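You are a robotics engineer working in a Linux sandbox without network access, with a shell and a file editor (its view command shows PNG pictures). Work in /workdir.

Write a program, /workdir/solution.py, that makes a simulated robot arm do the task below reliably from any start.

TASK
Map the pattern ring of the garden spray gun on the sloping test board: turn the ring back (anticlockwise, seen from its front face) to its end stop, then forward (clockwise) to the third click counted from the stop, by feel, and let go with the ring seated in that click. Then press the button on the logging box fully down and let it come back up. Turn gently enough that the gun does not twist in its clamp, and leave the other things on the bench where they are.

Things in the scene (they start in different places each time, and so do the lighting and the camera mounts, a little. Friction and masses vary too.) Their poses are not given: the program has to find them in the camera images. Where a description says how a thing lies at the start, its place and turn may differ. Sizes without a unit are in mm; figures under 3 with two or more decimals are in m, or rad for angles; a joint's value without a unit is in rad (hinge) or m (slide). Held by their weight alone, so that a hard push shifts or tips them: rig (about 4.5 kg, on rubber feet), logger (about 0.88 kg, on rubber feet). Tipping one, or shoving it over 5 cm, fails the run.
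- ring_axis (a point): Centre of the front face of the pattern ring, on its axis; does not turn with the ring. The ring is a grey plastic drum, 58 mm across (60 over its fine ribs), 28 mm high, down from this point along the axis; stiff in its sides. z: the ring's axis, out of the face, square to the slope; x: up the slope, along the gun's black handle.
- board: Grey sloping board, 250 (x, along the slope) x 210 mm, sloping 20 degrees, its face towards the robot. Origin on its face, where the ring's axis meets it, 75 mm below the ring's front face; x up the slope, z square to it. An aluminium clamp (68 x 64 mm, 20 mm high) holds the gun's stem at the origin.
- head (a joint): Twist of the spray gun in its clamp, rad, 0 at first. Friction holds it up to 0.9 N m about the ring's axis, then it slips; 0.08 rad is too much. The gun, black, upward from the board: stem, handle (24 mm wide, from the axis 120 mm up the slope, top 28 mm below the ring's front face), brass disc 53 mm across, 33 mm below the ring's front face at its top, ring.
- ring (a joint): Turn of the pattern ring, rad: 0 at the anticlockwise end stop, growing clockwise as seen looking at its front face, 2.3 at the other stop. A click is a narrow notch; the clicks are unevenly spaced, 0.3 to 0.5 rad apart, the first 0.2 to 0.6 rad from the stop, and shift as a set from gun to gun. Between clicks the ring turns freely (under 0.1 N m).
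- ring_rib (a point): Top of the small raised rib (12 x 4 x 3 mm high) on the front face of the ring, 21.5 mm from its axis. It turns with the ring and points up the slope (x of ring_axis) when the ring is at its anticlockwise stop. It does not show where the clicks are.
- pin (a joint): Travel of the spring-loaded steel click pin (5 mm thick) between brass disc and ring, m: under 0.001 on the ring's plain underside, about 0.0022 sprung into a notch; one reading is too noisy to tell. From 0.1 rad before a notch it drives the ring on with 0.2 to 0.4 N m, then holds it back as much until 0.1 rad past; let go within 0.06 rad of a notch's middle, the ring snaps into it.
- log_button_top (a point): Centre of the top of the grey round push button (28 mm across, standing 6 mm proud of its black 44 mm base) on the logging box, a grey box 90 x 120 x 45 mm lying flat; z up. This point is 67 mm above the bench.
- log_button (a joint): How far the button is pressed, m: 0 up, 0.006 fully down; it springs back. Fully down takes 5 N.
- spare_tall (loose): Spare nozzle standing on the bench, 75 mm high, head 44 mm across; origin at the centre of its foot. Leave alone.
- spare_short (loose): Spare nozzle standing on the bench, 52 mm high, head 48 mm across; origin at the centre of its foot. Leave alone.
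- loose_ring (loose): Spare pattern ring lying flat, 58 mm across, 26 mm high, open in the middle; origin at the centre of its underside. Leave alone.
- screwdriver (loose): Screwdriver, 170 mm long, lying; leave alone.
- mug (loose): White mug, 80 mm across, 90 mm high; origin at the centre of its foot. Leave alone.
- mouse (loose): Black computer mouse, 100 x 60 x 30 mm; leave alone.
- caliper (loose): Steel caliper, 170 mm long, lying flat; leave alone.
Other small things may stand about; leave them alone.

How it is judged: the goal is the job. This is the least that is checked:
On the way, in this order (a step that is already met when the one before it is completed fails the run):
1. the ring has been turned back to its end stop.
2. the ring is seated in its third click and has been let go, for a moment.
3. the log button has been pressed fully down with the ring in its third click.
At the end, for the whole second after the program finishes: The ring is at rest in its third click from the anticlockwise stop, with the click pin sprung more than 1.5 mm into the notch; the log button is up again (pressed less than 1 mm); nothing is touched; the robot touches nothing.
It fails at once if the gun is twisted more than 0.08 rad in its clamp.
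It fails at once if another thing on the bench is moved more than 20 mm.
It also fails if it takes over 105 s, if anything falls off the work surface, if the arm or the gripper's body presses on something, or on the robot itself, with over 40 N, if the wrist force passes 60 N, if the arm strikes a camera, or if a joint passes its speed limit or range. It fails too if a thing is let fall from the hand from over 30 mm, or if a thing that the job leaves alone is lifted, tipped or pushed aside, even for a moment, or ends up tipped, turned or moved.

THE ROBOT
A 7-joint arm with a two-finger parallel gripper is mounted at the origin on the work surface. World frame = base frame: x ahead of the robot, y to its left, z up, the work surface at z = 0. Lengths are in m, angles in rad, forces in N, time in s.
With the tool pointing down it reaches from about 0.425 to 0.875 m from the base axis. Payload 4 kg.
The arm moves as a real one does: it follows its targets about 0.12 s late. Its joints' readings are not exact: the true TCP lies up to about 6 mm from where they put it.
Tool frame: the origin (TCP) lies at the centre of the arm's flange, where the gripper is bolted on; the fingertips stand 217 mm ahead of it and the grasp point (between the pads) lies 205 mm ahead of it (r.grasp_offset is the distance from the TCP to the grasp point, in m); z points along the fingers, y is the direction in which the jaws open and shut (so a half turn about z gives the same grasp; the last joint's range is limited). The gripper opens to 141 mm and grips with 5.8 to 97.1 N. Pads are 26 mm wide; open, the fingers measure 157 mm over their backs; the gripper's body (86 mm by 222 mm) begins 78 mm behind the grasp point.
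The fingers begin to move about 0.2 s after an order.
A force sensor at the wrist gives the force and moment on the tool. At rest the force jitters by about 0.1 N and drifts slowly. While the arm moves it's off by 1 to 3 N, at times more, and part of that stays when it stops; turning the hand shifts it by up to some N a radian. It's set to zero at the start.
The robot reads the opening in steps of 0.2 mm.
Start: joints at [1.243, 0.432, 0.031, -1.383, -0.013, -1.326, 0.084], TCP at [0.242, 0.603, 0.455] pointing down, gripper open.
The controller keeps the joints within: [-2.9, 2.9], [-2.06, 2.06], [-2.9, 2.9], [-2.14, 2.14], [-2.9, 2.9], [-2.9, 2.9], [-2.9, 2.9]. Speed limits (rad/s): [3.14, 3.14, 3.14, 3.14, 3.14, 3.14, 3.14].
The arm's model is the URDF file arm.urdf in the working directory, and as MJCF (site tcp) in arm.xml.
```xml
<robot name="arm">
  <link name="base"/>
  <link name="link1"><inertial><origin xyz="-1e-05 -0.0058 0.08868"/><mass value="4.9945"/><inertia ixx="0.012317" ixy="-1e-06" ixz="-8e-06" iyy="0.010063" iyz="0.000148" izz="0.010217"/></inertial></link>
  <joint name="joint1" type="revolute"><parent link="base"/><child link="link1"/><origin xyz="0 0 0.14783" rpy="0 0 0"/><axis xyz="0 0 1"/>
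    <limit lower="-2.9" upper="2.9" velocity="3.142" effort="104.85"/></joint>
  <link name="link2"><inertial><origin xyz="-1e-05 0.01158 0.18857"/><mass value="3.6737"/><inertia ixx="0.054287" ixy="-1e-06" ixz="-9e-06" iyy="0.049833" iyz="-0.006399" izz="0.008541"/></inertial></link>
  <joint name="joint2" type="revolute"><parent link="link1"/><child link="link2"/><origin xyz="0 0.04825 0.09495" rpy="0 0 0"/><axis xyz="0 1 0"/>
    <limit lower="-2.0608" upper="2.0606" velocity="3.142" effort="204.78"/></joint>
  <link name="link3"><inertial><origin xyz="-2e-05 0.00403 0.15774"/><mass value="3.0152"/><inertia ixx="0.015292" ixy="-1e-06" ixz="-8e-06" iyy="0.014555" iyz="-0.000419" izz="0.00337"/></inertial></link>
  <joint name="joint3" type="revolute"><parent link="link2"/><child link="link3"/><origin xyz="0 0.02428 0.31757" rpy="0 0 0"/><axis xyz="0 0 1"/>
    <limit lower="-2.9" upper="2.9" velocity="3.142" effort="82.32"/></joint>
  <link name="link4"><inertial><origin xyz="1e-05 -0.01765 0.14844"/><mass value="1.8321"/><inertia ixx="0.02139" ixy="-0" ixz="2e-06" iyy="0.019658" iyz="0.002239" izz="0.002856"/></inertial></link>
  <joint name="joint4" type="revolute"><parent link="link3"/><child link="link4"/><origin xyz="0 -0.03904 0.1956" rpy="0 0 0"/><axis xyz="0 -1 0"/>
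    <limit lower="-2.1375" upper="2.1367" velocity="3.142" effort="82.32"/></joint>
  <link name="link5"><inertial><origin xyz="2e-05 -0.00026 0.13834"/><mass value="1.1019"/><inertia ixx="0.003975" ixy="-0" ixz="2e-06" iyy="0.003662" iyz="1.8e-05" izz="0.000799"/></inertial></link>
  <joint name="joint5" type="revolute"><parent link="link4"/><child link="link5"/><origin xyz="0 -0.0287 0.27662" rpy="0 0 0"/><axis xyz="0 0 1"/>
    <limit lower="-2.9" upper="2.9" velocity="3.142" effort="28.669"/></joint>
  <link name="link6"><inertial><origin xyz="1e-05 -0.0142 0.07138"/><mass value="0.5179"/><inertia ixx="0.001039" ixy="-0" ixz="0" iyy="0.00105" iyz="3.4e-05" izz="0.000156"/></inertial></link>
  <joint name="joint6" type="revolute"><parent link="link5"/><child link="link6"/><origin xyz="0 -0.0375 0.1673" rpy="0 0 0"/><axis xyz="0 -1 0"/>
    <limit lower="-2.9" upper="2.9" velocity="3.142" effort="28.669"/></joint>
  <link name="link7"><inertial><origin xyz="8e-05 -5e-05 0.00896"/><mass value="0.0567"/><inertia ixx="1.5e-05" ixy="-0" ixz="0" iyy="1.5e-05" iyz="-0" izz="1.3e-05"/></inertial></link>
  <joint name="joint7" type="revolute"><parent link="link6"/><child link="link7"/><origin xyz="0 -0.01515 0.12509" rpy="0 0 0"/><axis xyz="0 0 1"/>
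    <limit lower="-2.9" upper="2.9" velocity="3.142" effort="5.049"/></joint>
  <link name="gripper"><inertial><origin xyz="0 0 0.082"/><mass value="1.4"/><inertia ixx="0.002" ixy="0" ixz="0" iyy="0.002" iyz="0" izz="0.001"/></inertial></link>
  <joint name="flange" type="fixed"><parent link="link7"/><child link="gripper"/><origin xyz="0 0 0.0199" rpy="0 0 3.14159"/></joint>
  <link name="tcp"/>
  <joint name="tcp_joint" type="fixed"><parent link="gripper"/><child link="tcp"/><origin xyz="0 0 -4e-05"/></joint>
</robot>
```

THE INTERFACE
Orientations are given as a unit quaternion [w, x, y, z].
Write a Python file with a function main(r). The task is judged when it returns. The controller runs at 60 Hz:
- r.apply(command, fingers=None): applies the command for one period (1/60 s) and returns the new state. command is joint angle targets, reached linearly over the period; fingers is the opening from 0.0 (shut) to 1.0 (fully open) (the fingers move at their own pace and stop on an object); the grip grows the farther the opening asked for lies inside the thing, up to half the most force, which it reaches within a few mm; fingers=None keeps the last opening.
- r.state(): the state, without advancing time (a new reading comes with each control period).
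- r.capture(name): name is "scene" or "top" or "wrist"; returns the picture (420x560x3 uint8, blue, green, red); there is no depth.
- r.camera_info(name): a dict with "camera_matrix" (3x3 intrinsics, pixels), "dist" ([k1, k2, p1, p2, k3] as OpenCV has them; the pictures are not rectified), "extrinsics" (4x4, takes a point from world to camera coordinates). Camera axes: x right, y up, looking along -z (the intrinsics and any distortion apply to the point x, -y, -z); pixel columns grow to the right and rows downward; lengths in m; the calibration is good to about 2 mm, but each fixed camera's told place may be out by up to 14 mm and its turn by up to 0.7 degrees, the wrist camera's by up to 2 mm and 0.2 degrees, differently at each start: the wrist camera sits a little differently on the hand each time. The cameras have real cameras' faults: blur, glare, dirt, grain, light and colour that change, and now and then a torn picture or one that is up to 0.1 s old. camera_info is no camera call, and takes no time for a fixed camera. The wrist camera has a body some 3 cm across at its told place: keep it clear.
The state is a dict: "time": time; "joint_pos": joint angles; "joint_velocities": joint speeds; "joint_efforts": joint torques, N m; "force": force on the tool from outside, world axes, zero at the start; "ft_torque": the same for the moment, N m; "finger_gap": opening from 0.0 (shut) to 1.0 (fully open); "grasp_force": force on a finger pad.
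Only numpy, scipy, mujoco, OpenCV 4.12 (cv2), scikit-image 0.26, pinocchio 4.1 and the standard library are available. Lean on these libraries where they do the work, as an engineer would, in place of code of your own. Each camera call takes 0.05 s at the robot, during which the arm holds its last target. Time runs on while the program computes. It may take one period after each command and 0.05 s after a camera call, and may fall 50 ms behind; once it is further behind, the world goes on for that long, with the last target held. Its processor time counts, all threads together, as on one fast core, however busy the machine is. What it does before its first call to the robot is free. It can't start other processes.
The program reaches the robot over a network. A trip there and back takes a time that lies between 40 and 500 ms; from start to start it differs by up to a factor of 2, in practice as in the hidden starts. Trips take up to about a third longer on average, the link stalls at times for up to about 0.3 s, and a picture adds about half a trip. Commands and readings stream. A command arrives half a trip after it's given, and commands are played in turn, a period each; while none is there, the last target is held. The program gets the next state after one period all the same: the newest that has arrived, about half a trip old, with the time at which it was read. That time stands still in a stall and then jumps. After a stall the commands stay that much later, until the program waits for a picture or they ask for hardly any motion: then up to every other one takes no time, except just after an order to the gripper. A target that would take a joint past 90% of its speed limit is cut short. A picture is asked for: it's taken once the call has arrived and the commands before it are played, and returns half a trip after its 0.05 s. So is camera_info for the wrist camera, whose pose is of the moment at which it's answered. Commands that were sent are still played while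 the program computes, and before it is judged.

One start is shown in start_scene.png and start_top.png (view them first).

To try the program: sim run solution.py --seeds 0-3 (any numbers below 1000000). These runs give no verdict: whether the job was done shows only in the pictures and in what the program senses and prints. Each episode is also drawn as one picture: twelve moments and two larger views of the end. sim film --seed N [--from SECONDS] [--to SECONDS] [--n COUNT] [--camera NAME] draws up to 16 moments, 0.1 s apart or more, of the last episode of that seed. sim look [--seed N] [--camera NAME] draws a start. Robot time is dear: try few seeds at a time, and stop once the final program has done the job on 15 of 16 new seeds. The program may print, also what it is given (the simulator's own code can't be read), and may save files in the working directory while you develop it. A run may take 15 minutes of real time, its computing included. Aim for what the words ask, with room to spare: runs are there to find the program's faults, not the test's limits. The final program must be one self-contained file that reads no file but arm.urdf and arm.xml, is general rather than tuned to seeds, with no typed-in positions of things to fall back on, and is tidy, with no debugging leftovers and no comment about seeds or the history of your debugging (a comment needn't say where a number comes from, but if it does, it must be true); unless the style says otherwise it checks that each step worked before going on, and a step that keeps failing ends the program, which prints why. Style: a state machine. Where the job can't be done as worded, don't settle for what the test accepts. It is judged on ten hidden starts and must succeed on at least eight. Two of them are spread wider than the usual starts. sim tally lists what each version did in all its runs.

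View /workdir/start_scene.png

View /workdir/start_top.png

```bash
cd /workdir; ls -la; cat arm.xml; sim --help; sim run --help; sim look --help; sim film --help; nproc
```

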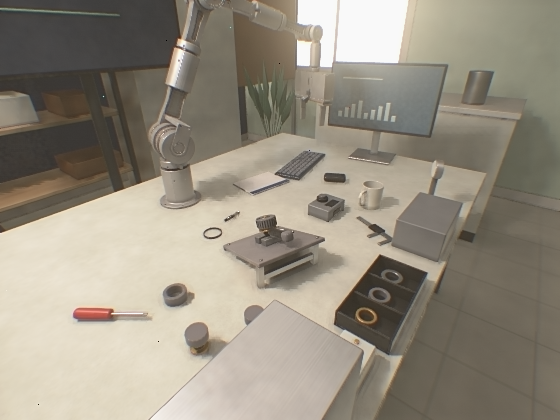

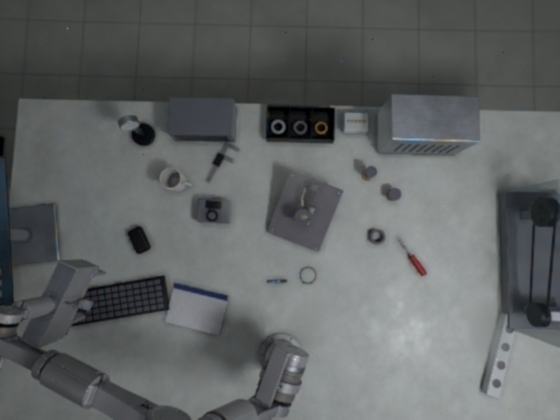

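```text
total 500
drwxr-xr-x  3 agent agent   4096 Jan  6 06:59 .
drwxr-xr-x 23 root  root    4096 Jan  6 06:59 ..
-rw-r--r--  1 agent agent   3472 Jan  1  1970 arm.urdf
-rw-r--r--  1 agent agent   2414 Jan  1  1970 arm.xml
drwxr-xr-x  2 agent agent   4096 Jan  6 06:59 pics
-rw-r--r--  1 agent agent 250624 Jan  1  1970 start_scene.png
-rw-r--r--  1 agent agent 234802 Jan  1  1970 start_top.png
<mujoco model="arm">
  <compiler angle="radian" eulerseq="XYZ"/>
  <worldbody>
    <body name="link1" pos="0 0 0.14783" euler="0 0 0">
      <joint name="joint1" axis="0 0 1" range="-2.9 2.9" armature="0.595"/>
      <inertial pos="-1e-05 -0.0058 0.08868" mass="4.9945" fullinertia="0.012317 0.010063 0.010217 -1e-06 -8e-06 0.000148"/>
      <body name="link2" pos="0 0.04825 0.09495" euler="0 0 0">
        <joint name="joint2" axis="0 1 0" range="-2.0608 2.0606" armature="1.11"/>
        <inertial pos="-1e-05 0.01158 0.18857" mass="3.6737" fullinertia="0.054287 0.049833 0.008541 -1e-06 -9e-06 -0.006399"/>
        <body name="link3" pos="0 0.02428 0.31757" euler="0 0 0">
          <joint name="joint3" axis="0 0 1" range="-2.9 2.9" armature="0.304"/>
          <inertial pos="-2e-05 0.00403 0.15774" mass="3.0152" fullinertia="0.015292 0.014555 0.00337 -1e-06 -8e-06 -0.000419"/>
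          <body name="link4" pos="0 -0.03904 0.1956" euler="0 0 0">
            <joint name="joint4" axis="0 -1 0" range="-2.1375 2.1367" armature="0.303"/>
            <inertial pos="1e-05 -0.01765 0.14844" mass="1.8321" fullinertia="0.02139 0.019658 0.002856 -0 2e-06 0.002239"/>
            <body name="link5" pos="0 -0.0287 0.27662" euler="0 0 0">
              <joint name="joint5" axis="0 0 1" range="-2.9 2.9" armature="0.0449"/>
              <inertial pos="2e-05 -0.00026 0.13834" mass="1.1019" fullinertia="0.003975 0.003662 0.000799 -0 2e-06 1.8e-05"/>
              <body name="link6" pos="0 -0.0375 0.1673" euler="0 0 0">
                <joint name="joint6" axis="0 -1 0" range="-2.9 2.9" armature="0.0439"/>
                <inertial pos="1e-05 -0.0142 0.07138" mass="0.5179" fullinertia="0.001039 0.00105 0.000156 -0 0 3.4e-05"/>
                <body name="link7" pos="0 -0.01515 0.12509" euler="0 0 0">
                  <joint name="joint7" axis="0 0 1" range="-2.9 2.9" armature="0.00638"/>
                  <inertial pos="8e-05 -5e-05 0.00896" mass="0.0567" fullinertia="1.5e-05 1.5e-05 1.3e-05 -0 0 -0"/>
                  <body name="gripper" pos="0 0 0.0199" euler="0 0 3.14159">
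                    <inertial pos="0 0 0.082" mass="1.4" diaginertia="0.002 0.002 0.001"/>
                    <site name="tcp" pos="0 0 -4e-05"/>
                  </body>
                </body>
              </body>
            </body>
          </body>
        </body>
      </body>
    </body>
  </worldbody>
</mujoco>usage: sim [-h] {run,look,film,tally} ...

positional arguments:
  {run,look,film,tally}

options:
  -h, --help            show this help message and exit
usage: sim run [-h] [--seeds SEEDS] [--film] program

positional arguments:
  program

options:
  -h, --help     show this help message and exit
  --seeds SEEDS
  --film
usage: sim look [-h] [--seed SEED] [--camera CAMERA]

options:
  -h, --help       show this help message and exit
  --seed SEED
  --camera CAMERA
usage: sim film [-h] [--seed SEED] [--from START] [--to STOP] [--n N]
                [--camera CAMERA]

options:
  -h, --help       show this help message and exit
  --seed SEED
  --from START
  --to STOP
  --n N
  --camera CAMERA
4
```

```bash
cd /workdir; for s in 0 1 2 3 4 5 6 7; do sim look --seed $s --camera top; done; sim look --seed 0 --camera wrist; sim look --seed 0; ls pics; sim tally
```

```text
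picture: /workdir/pics/look_1.png
picture: /workdir/pics/look_2.png
picture: /workdir/pics/look_3.png
picture: /workdir/pics/look_4.png
picture: /workdir/pics/look_5.png
picture: /workdir/pics/look_6.png
picture: /workdir/pics/look_7.png
picture: /workdir/pics/look_8.png
picture: /workdir/pics/look_9.png
picture: /workdir/pics/look_10.png
look_1.png
look_10.png
look_2.png
look_3.png
look_4.png
look_5.png
look_6.png
look_7.png
look_8.png
look_9.png
no runs yet
```

```bash
cd /workdir; python3 -c "
import cv2,numpy as np
im=[cv2.imread(f'pics/look_{i}.png') for i in range(1,11)]
print([i.shape for i in im])
cv2.imwrite('m.png',np.vstack([np.hstack(im[i:i+3]) for i in (0,3,6)]))"
```

View /workdir/m.png

```text
[(420, 560, 3), (420, 560, 3), (420, 560, 3), (420, 560, 3), (420, 560, 3), (420, 560, 3), (420, 560, 3), (420, 560, 3), (420, 560, 3), (420, 560, 3)]
```

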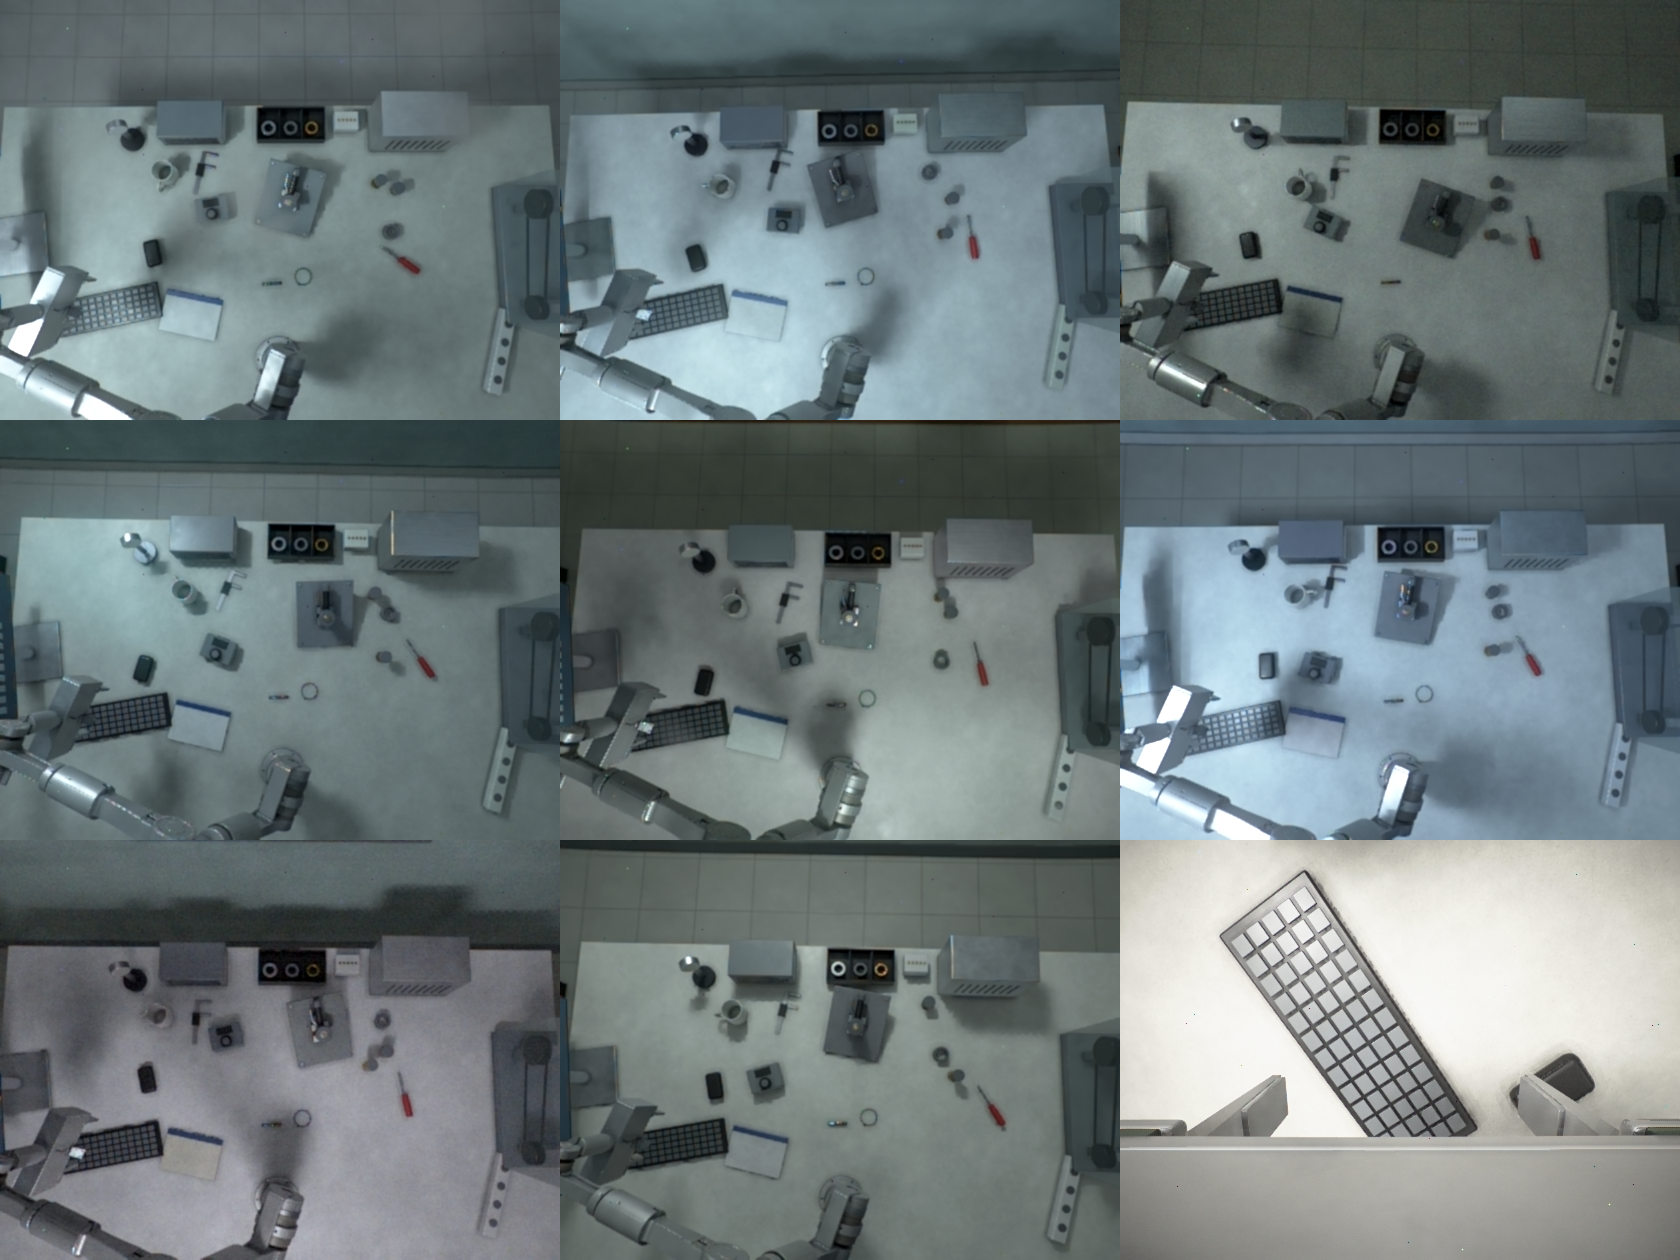

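```bash
cd /workdir; mkdir -p dev data; cat > dev/info.py <<'E'
import numpy as np, pickle, time
def main(r):
    np.set_printoptions(precision=4,suppress=True)
    print(r.state(), r.grasp_offset, [a for a in dir(r) if a[0]!='_'])
    d={}
    for n in ('scene','top','wrist'):
        c=r.camera_info(n); print(n,c, np.linalg.inv(c['extrinsics'])); d[n]=(c,r.capture(n)); print(r.state()['time'])
    d['s']=r.state()
    pickle.dump(d,open('data/info.pkl','wb'))
    q=np.array(r.state()['joint_pos'])
    for i in range(10):
        s=r.apply(q); print(s['time'],s['joint_pos'],s['force'],s['ft_torque'],s['joint_efforts'])
E
sim run dev/info.py --seeds 0
```

```text
seed 0: ran (2.83 s)
  peaks (forces smoothed over 0.04 s; joint_speed as a share of its limit): {'wrist_N': 0.06, 'joint_speed': 0.0}
  printed:
    {'time': 0.0, 'joint_pos': array([ 1.2407,  0.4325,  0.0342, -1.3834, -0.0098, -1.3236,  0.0857]), 'joint_velocities': array([-0.0009, -0.0006, -0.0008,  0.0006,  0.0004,  0.0018,  0.0003]), 'joint_efforts': array([ -0.3005, -44.282 ,  -1.846 ,  18.7521,  -1.2181,  -0.1911,
             0.0535]), 'force': array([0., 0., 0.]), 'ft_torque': array([-0.0031, -0.002 , -0.0047]), 'grasp_force': 0.0, 'finger_gap': 0.9994876174210076} 0.2053 ['IKError', 'apply', 'camera_info', 'capture', 'grasp_offset', 'state']
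    scene {'camera_matrix': array([[305.0833,   0.    , 279.7917],
           [  0.    , 305.0833, 209.7917],
           [  0.    ,   0.    ,   1.    ]]), 'dist': array([0., 0., 0., 0., 0.]), 'extrinsics': array([[ 0.8135,  0.5815,  0.0016, -0.4331],
           [-0.3082,  0.4289,  0.8491,  0.0716],
           [ 0.4931, -0.6913,  0.5282, -1.2489],
           [ 0.    ,  0.    ,  0.    ,  1.    ]])} [[ 0.8135 -0.3082  0.4931  0.9903]
     [ 0.5815  0.4289 -0.6913 -0.6422]
     [ 0.0016  0.8491  0.5282  0.5996]
     [ 0.      0.      0.      1.    ]]
    0.2417
    top {'camera_matrix': array([[372.505,   0.   , 279.5  ],
           [  0.   , 372.505, 209.5  ],
           [  0.   ,   0.   ,   1.   ]]), 'dist': array([-0.05,  0.06,  0.  ,  0.  ,  0.  ]), 'extrinsics': array([[-0.013 , -0.9999,  0.0008,  0.0012],
           [ 0.9938, -0.0129,  0.1107, -0.5507],
           [-0.1107,  0.0023,  0.9939, -1.3513],
           [ 0.    ,  0.    ,  0.    ,  1.    ]])} [[-0.013   0.9938 -0.1107  0.3977]
     [-0.9999 -0.0129  0.0023 -0.0028]
     [ 0.0008  0.1107  0.9939  1.4039]
     [ 0.      0.      0.      1.    ]]
    0.6083
    wrist {'camera_matrix': array([[342.9475,   0.    , 282.86  ],
           [  0.    , 342.51  , 212.4225],
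           [  0.    ,   0.    ,   1.    ]]), 'dist': array([-0.053 ,  0.0597, -0.    ,  0.0013, -0.0202]), 'extrinsics': array([[ 0.928 , -0.3726, -0.0056,  0.0019],
           [ 0.3621,  0.9054, -0.2215, -0.6055],
           [ 0.0876,  0.2035,  0.9751, -0.583 ],
           [ 0.    ,  0.    ,  0.    ,  1.    ]])} [[ 0.928   0.3621  0.0876  0.2687]
     [-0.3726  0.9054  0.2035  0.6676]
     [-0.0056 -0.2215  0.9751  0.4344]
     [ 0.      0.      0.      1.    ]]
    1.1583
    1.1667 [ 1.2407  0.4325  0.0342 -1.3833 -0.0098 -1.3236  0.0856] [ 0.0004  0.0506 -0.173 ] [ 0.0154  0.0113 -0.0043] [ -0.2199 -44.2474  -1.8856  18.7029  -1.2431  -0.2878  -0.0064]
    1.1667 [ 1.2407  0.4325  0.0342 -1.3833 -0.0098 -1.3236  0.0856] [ 0.0004  0.0506 -0.173 ] [ 0.0154  0.0113 -0.0043] [ -0.2199 -44.2474  -1.8856  18.7029  -1.2431  -0.2878  -0.0064]
    1.1833 [ 1.2407  0.4325  0.0342 -1.3833 -0.0098 -1.3236  0.0857] [ 0.0802 -0.1644 -0.0966] [-0.0076  0.0045  0.0044] [ -0.2489 -44.2685  -1.8887  18.7077  -1.2971  -0.2269   0.0453]
    1.2 [ 1.2407  0.4325  0.0342 -1.3833 -0.0098 -1.3236  0.0857] [ 0.097   0.0528 -0.165 ] [-0.0164 -0.0011  0.0146] [ -0.2793 -44.2008  -1.8603  18.8723  -1.2119  -0.2217  -0.0555]
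    1.2167 [ 1.2407  0.4325  0.0342 -1.3833 -0.0098 -1.3236  0.0856] [ 0.0202 -0.011  -0.078 ] [-0.0025 -0.0025 -0.0016] [ -0.2642 -44.2251  -1.8567  18.7859  -1.1868  -0.1444  -0.0408]
    1.2333 [ 1.2407  0.4325  0.0342 -1.3833 -0.0098 -1.3236  0.0856] [-0.0489 -0.1465 -0.1935] [-0.0084  0.0033 -0.0046] [ -0.2142 -44.2975  -1.9156  18.8028  -1.2718  -0.1869  -0.0291]
    1.25 [ 1.2407  0.4325  0.0342 -1.3833 -0.0098 -1.3236  0.0857] [-0.0118 -0.0494 -0.1288] [-0.001  -0.0001 -0.0083] [ -0.2841 -44.2958  -1.8352  18.7928  -1.1501  -0.2075   0.01  ]
    1.2667 [ 1.2407  0.4325  0.0342 -1.3833 -0.0098 -1.3236  0.0857] [ 0.146   0.044  -0.2436] [-0.0111  0.0011  0.0063] [ -0.299  -44.3297  -1.8156  18.735   -1.1653  -0.1451  -0.0081]
    1.3 [ 1.2407  0.4325  0.0342 -1.3833 -0.0098 -1.3236  0.0857] [ 0.0702 -0.125  -0.0485] [ 0.0033 -0.0042 -0.0028] [ -0.2387 -44.2604  -1.9902  18.7205  -1.2757  -0.1755   0.0012]
    1.3167 [ 1.2407  0.4325  0.0342 -1.3833 -0.0098 -1.3236  0.0857] [-0.0048 -0.0843 -0.1459] [-0.0064  0.003   0.0028] [ -0.1677 -44.3564  -1.9052  18.683   -1.2248  -0.3144   0.0003]
seed 0 drawn, picture: /workdir/pics/film_1_0.png
1 run
```

```bash
cd /workdir; cat > dev/k.py <<'E'
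import numpy as np, mujoco, pickle
np.set_printoptions(precision=4,suppress=True)
m=mujoco.MjModel.from_xml_path('arm.xml'); d=mujoco.MjData(m)
D=pickle.load(open('data/info.pkl','rb'))
d.qpos[:]=D['s']['joint_pos']; mujoco.mj_forward(m,d)
T=np.eye(4); T[:3,:3]=d.site_xmat[0].reshape(3,3); T[:3,3]=d.site_xpos[0]
print(T); print(np.linalg.inv(T)@np.linalg.inv(D['wrist'][0]['extrinsics']))
c=D['top'][0]; E=np.linalg.inv(c['extrinsics'])
for u,v,z in [(288,203,.15),(211,214,.067),(325,620-420,.15),(190,120,.1),(420,120,.2),(125,125,.2)]:
    ray=E[:3,:3]@np.array([(u-279.5)/372.5,-(v-209.5)/372.5,-1]); print(E[:3,3]+ray*(z-E[2,3])/ray[2])
E
python3 dev/k.py
```

View /workdir/pics/film_1_0.png

```text
[[ 0.3731  0.9278 -0.0039  0.241 ]
 [ 0.9278 -0.3731  0.0038  0.6042]
 [ 0.002  -0.005  -1.      0.455 ]
 [ 0.      0.      0.      1.    ]]
[[ 0.0005  0.9747  0.2235  0.069 ]
 [ 1.     -0.0007  0.0005  0.0021]
 [ 0.0006  0.2235 -0.9747  0.0207]
 [ 0.      0.      0.      1.    ]]
[ 0.5592 -0.0348  0.15  ]
[0.5335 0.2413 0.067 ]
[ 0.5678 -0.1607  0.15  ]
[0.8729 0.3138 0.1   ]
[ 0.8267 -0.4791  0.2   ]
[0.822 0.506 0.2  ]
```

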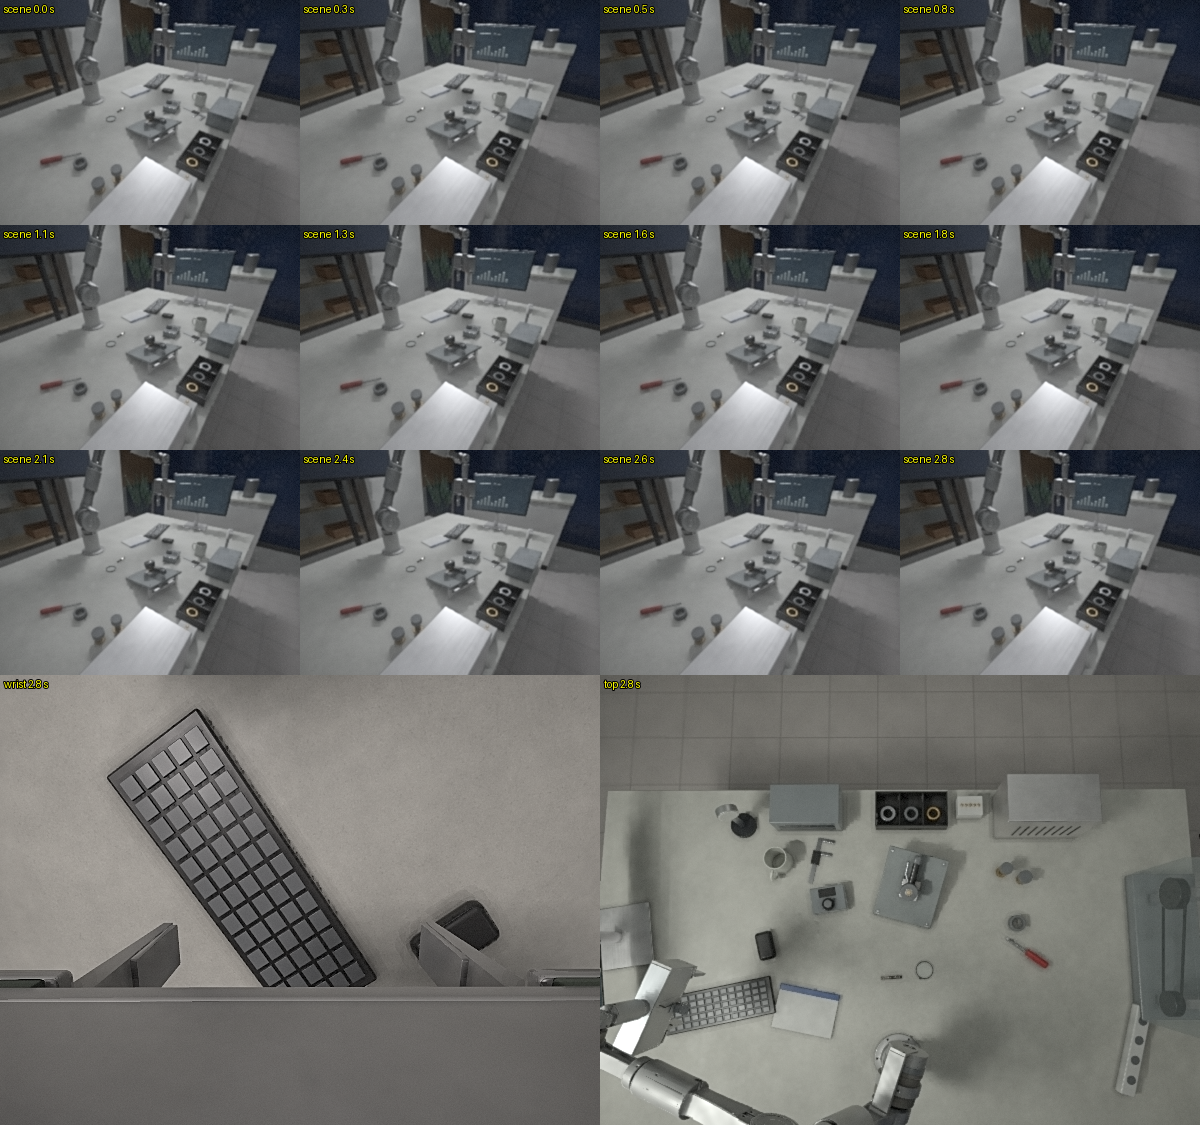

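```bash
cd /workdir; cat > dev/explore.py <<'E'
import numpy as np, pickle, mujoco
from scipy.spatial.transform import Rotation as Rot
m=mujoco.MjModel.from_xml_path('arm.xml'); d=mujoco.MjData(m)
def fk(q):
    d.qpos[:]=q; mujoco.mj_kinematics(m,d); T=np.eye(4); T[:3,:3]=d.site_xmat[0].reshape(3,3); T[:3,3]=d.site_xpos[0]; return T
def ik(p,R,q):
    q=q.copy(); J=np.zeros((6,7))
    for i in range(100):
        T=fk(q); mujoco.mj_comPos(m,d); mujoco.mj_jacSite(m,d,J[:3],J[3:],0)
        e=np.r_[p-T[:3,3],Rot.from_matrix(R@T[:3,:3].T).as_rotvec()]
        J[:,2]=0
        dq=J.T@np.linalg.solve(J@J.T+1e-5*np.eye(6),e); q+=dq*min(1,.3/max(abs(dq).max(),1e-9))
        if abs(e).max()<1e-6:break
    print(i,q)
    return q
def main(r):
    np.set_printoptions(precision=4,suppress=True)
    q=r.state()['joint_pos'].copy(); out=[]
    out.append(('top',r.camera_info('top'),r.capture('top'),None))
    out.append(('scene',r.camera_info('scene'),r.capture('scene'),None))
    F=np.diag([1.,-1,-1])
    def go(p,R):
        nonlocal q
        q1=ik(np.array(p),R,q); n=int(60*max(1.0,abs(q1-q).max()/.7))
        for i in range(1,n+1):
            s=i/n; r.apply(q+(q1-q)*s**3*(10-15*s+6*s*s))
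        q=q1
        for i in range(25): r.apply(q)
        im=r.capture('wrist'); c=r.camera_info('wrist'); s=r.state()
        out.append(('wrist',c,im,fk(s['joint_pos'])))
        print(s['time'],s['joint_pos']-q,s['force'],s['ft_torque']); print((np.linalg.inv(out[-1][3])@np.linalg.inv(c['extrinsics']))[:3].ravel())
    go([.55,.24,.5],F)
    go([.533,.241,.067+.217+.04],F)
    go([.55,.1,.55],F)
    go([.57,-.035,.55],F)
    B=Rot.from_euler('ZY',[-.26,-np.radians(20)]).as_matrix()
    c=np.array([.56,-.035,.16])
    go(c+B[:,2]*.36,B@F)
    go(c+B[:,2]*.28,B@F)
    go(c+B[:,2]*.28,B@Rot.from_euler('z',1.5).as_matrix()@F)
    go(c+B[:,2]*.28,B@Rot.from_euler('z',-1.5).as_matrix()@F)
    pickle.dump(out,open('data/ex0.pkl','wb'))
E
sim run dev/explore.py --seeds 0; python3 -c "
import pickle,cv2,numpy as np
o=pickle.load(open('data/ex0.pkl','rb'))
im=[x[2] for x in o[1:]]
cv2.imwrite('m.png',np.vstack([np.hstack(im[i:i+3]) for i in (0,3,6)]))"
```

View /workdir/m.png

```text
seed 0: ran (22.48 s)
  peaks (forces smoothed over 0.04 s; joint_speed as a share of its limit): {'wrist_N': 4.96, 'joint_speed': 0.43}
  printed:
    5 [ 0.466   0.3164  0.0342 -1.4468 -0.0109 -1.3786  0.5006]
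    2.7417 [-0.0018 -0.0002  0.001   0.0001  0.0009  0.0006 -0.0003] [ 0.7819 -0.5252 -0.6187] [-0.03   -0.0217  0.0057]
    [ 0.0006  0.9747  0.2235  0.069   1.     -0.0007  0.0005  0.0021  0.0006
      0.2235 -0.9747  0.0207]
    4 [ 0.4807  0.4172  0.0342 -1.7305 -0.0165 -0.9941  0.521 ]
    4.75 [ 0.0001 -0.     -0.0001  0.     -0.0001  0.0003 -0.    ] [ 0.6401 -0.6997 -0.0292] [-0.0389 -0.021  -0.01  ]
    [ 0.0005  0.9747  0.2235  0.069   1.     -0.0007  0.0005  0.0021  0.0006
      0.2235 -0.9747  0.0207]
    4 [ 0.2384  0.2219  0.0342 -1.4572 -0.0076 -1.4627  0.2726]
    6.7333 [-0.0031  0.0001  0.0013 -0.0001  0.0007  0.0005 -0.0007] [ 0.6876 -0.2882  0.0769] [-0.0112 -0.0383 -0.0154]
    [ 0.0005  0.9747  0.2235  0.069   1.     -0.0006  0.0005  0.0021  0.0006
      0.2235 -0.9747  0.0207]
    3 [-0.0039  0.2455  0.0342 -1.4271 -0.0084 -1.4691  0.0301]
    8.7083 [-0.0029  0.      0.0011  0.      0.0004  0.0004 -0.0003] [ 0.6811 -0.8452  0.1138] [-0.0372 -0.0326 -0.0107]
    [ 0.0005  0.9747  0.2235  0.069   1.     -0.0007  0.0005  0.0021  0.0006
      0.2235 -0.9747  0.0207]
    4 [ 0.1075 -0.0769  0.0342 -1.9409 -0.1608 -0.9605  0.4733]
    10.6917 [ 0.0003  0.0001 -0.0002  0.0001  0.     -0.0002  0.0006] [ 0.7091 -0.8792  0.5454] [ 0.0757  0.4149 -0.0128]
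    [ 0.0005  0.9747  0.2235  0.069   1.     -0.0007  0.0005  0.0021  0.0006
      0.2235 -0.9747  0.0207]
    3 [ 0.0845  0.0314  0.0342 -2.0189 -0.1835 -0.7737  0.4895]
    12.6667 [ 0.0002 -0.      0.0001  0.     -0.0001  0.0001 -0.    ] [ 0.5693 -0.8851  0.1539] [ 0.0792  0.432  -0.0085]
    [ 0.0005  0.9747  0.2235  0.069   1.     -0.0007  0.0005  0.0021  0.0006
      0.2235 -0.9747  0.0207]
    6 [ 0.0845  0.0314  0.0342 -2.0189 -0.1835 -0.7737 -1.0105]
    15.7917 [ 0.0003  0.      0.      0.     -0.0001  0.     -0.0005] [ 0.0317  0.1652 -0.0437] [0.122  0.469  0.0078]
    [ 0.0005  0.9747  0.2235  0.069   1.     -0.0006  0.0005  0.0021  0.0006
      0.2235 -0.9747  0.0207]
    11 [ 0.0845  0.0314  0.0342 -2.0189 -0.1835 -0.7737  1.9895]
    21.0583 [-0.0001  0.      0.      0.     -0.0001  0.      0.0004] [-0.1023 -1.744   0.1256] [ 0.0447  0.4695 -0.0254]
    [ 0.0005  0.9747  0.2235  0.069   1.     -0.0006  0.0005  0.0021  0.0006
      0.2235 -0.9747  0.0207]
seed 0 drawn, picture: /workdir/pics/film_2_0.png
1 run
```

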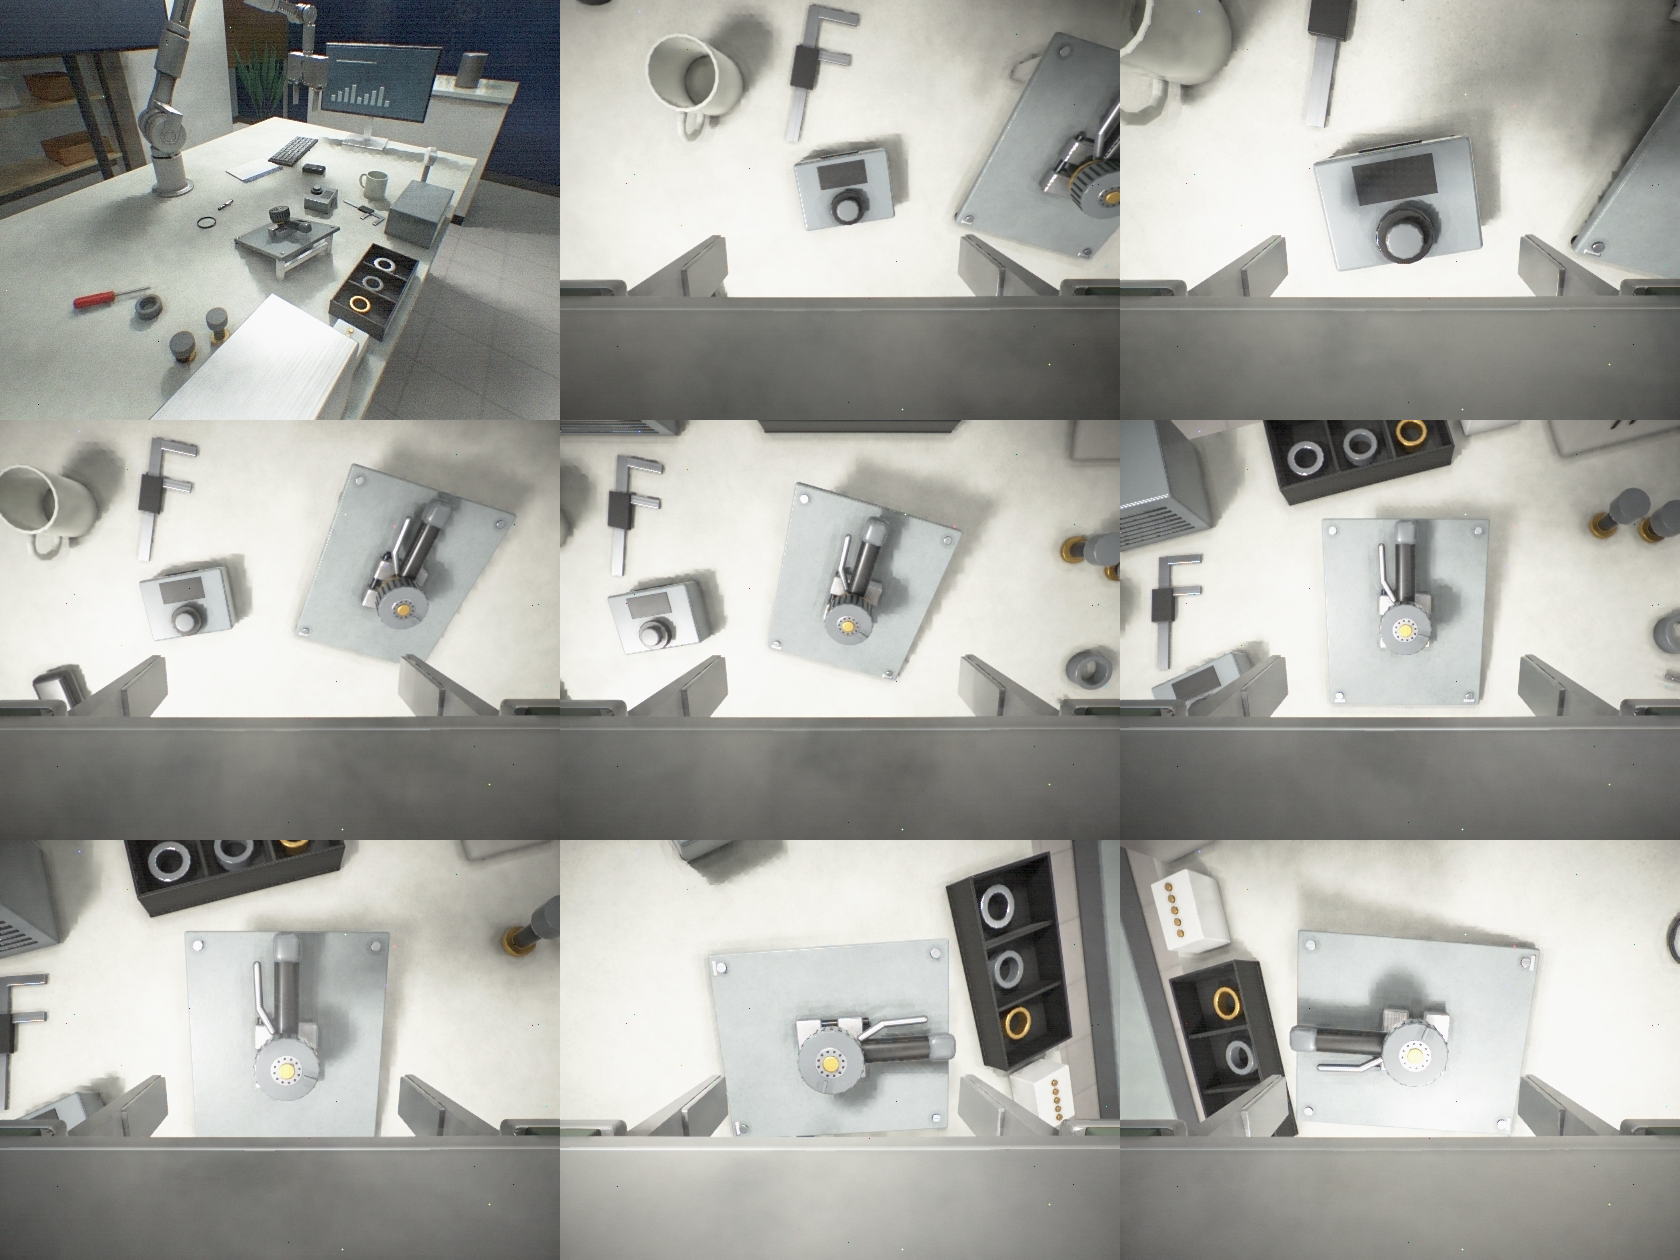

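```bash
cd /workdir; python3 -c "
import pickle,cv2,numpy as np
o=pickle.load(open('data/ex0.pkl','rb'))
def c(i,x,y,h): return cv2.resize(o[i][2][y-h:y+h,x-h:x+h],(540,540),interpolation=cv2.INTER_CUBIC)
im=[c(7,287,222,55),c(8,272,222,55),c(9,295,215,55),c(5,295,180,70),c(3,280,205,90),c(4,405,170,70),c(0,290,195,45),c(0,212,210,30),c(1,280,230,60)]
cv2.imwrite('m.png',np.vstack([np.hstack(im[i:i+3]) for i in (0,3,6)]))"
```

View /workdir/m.png

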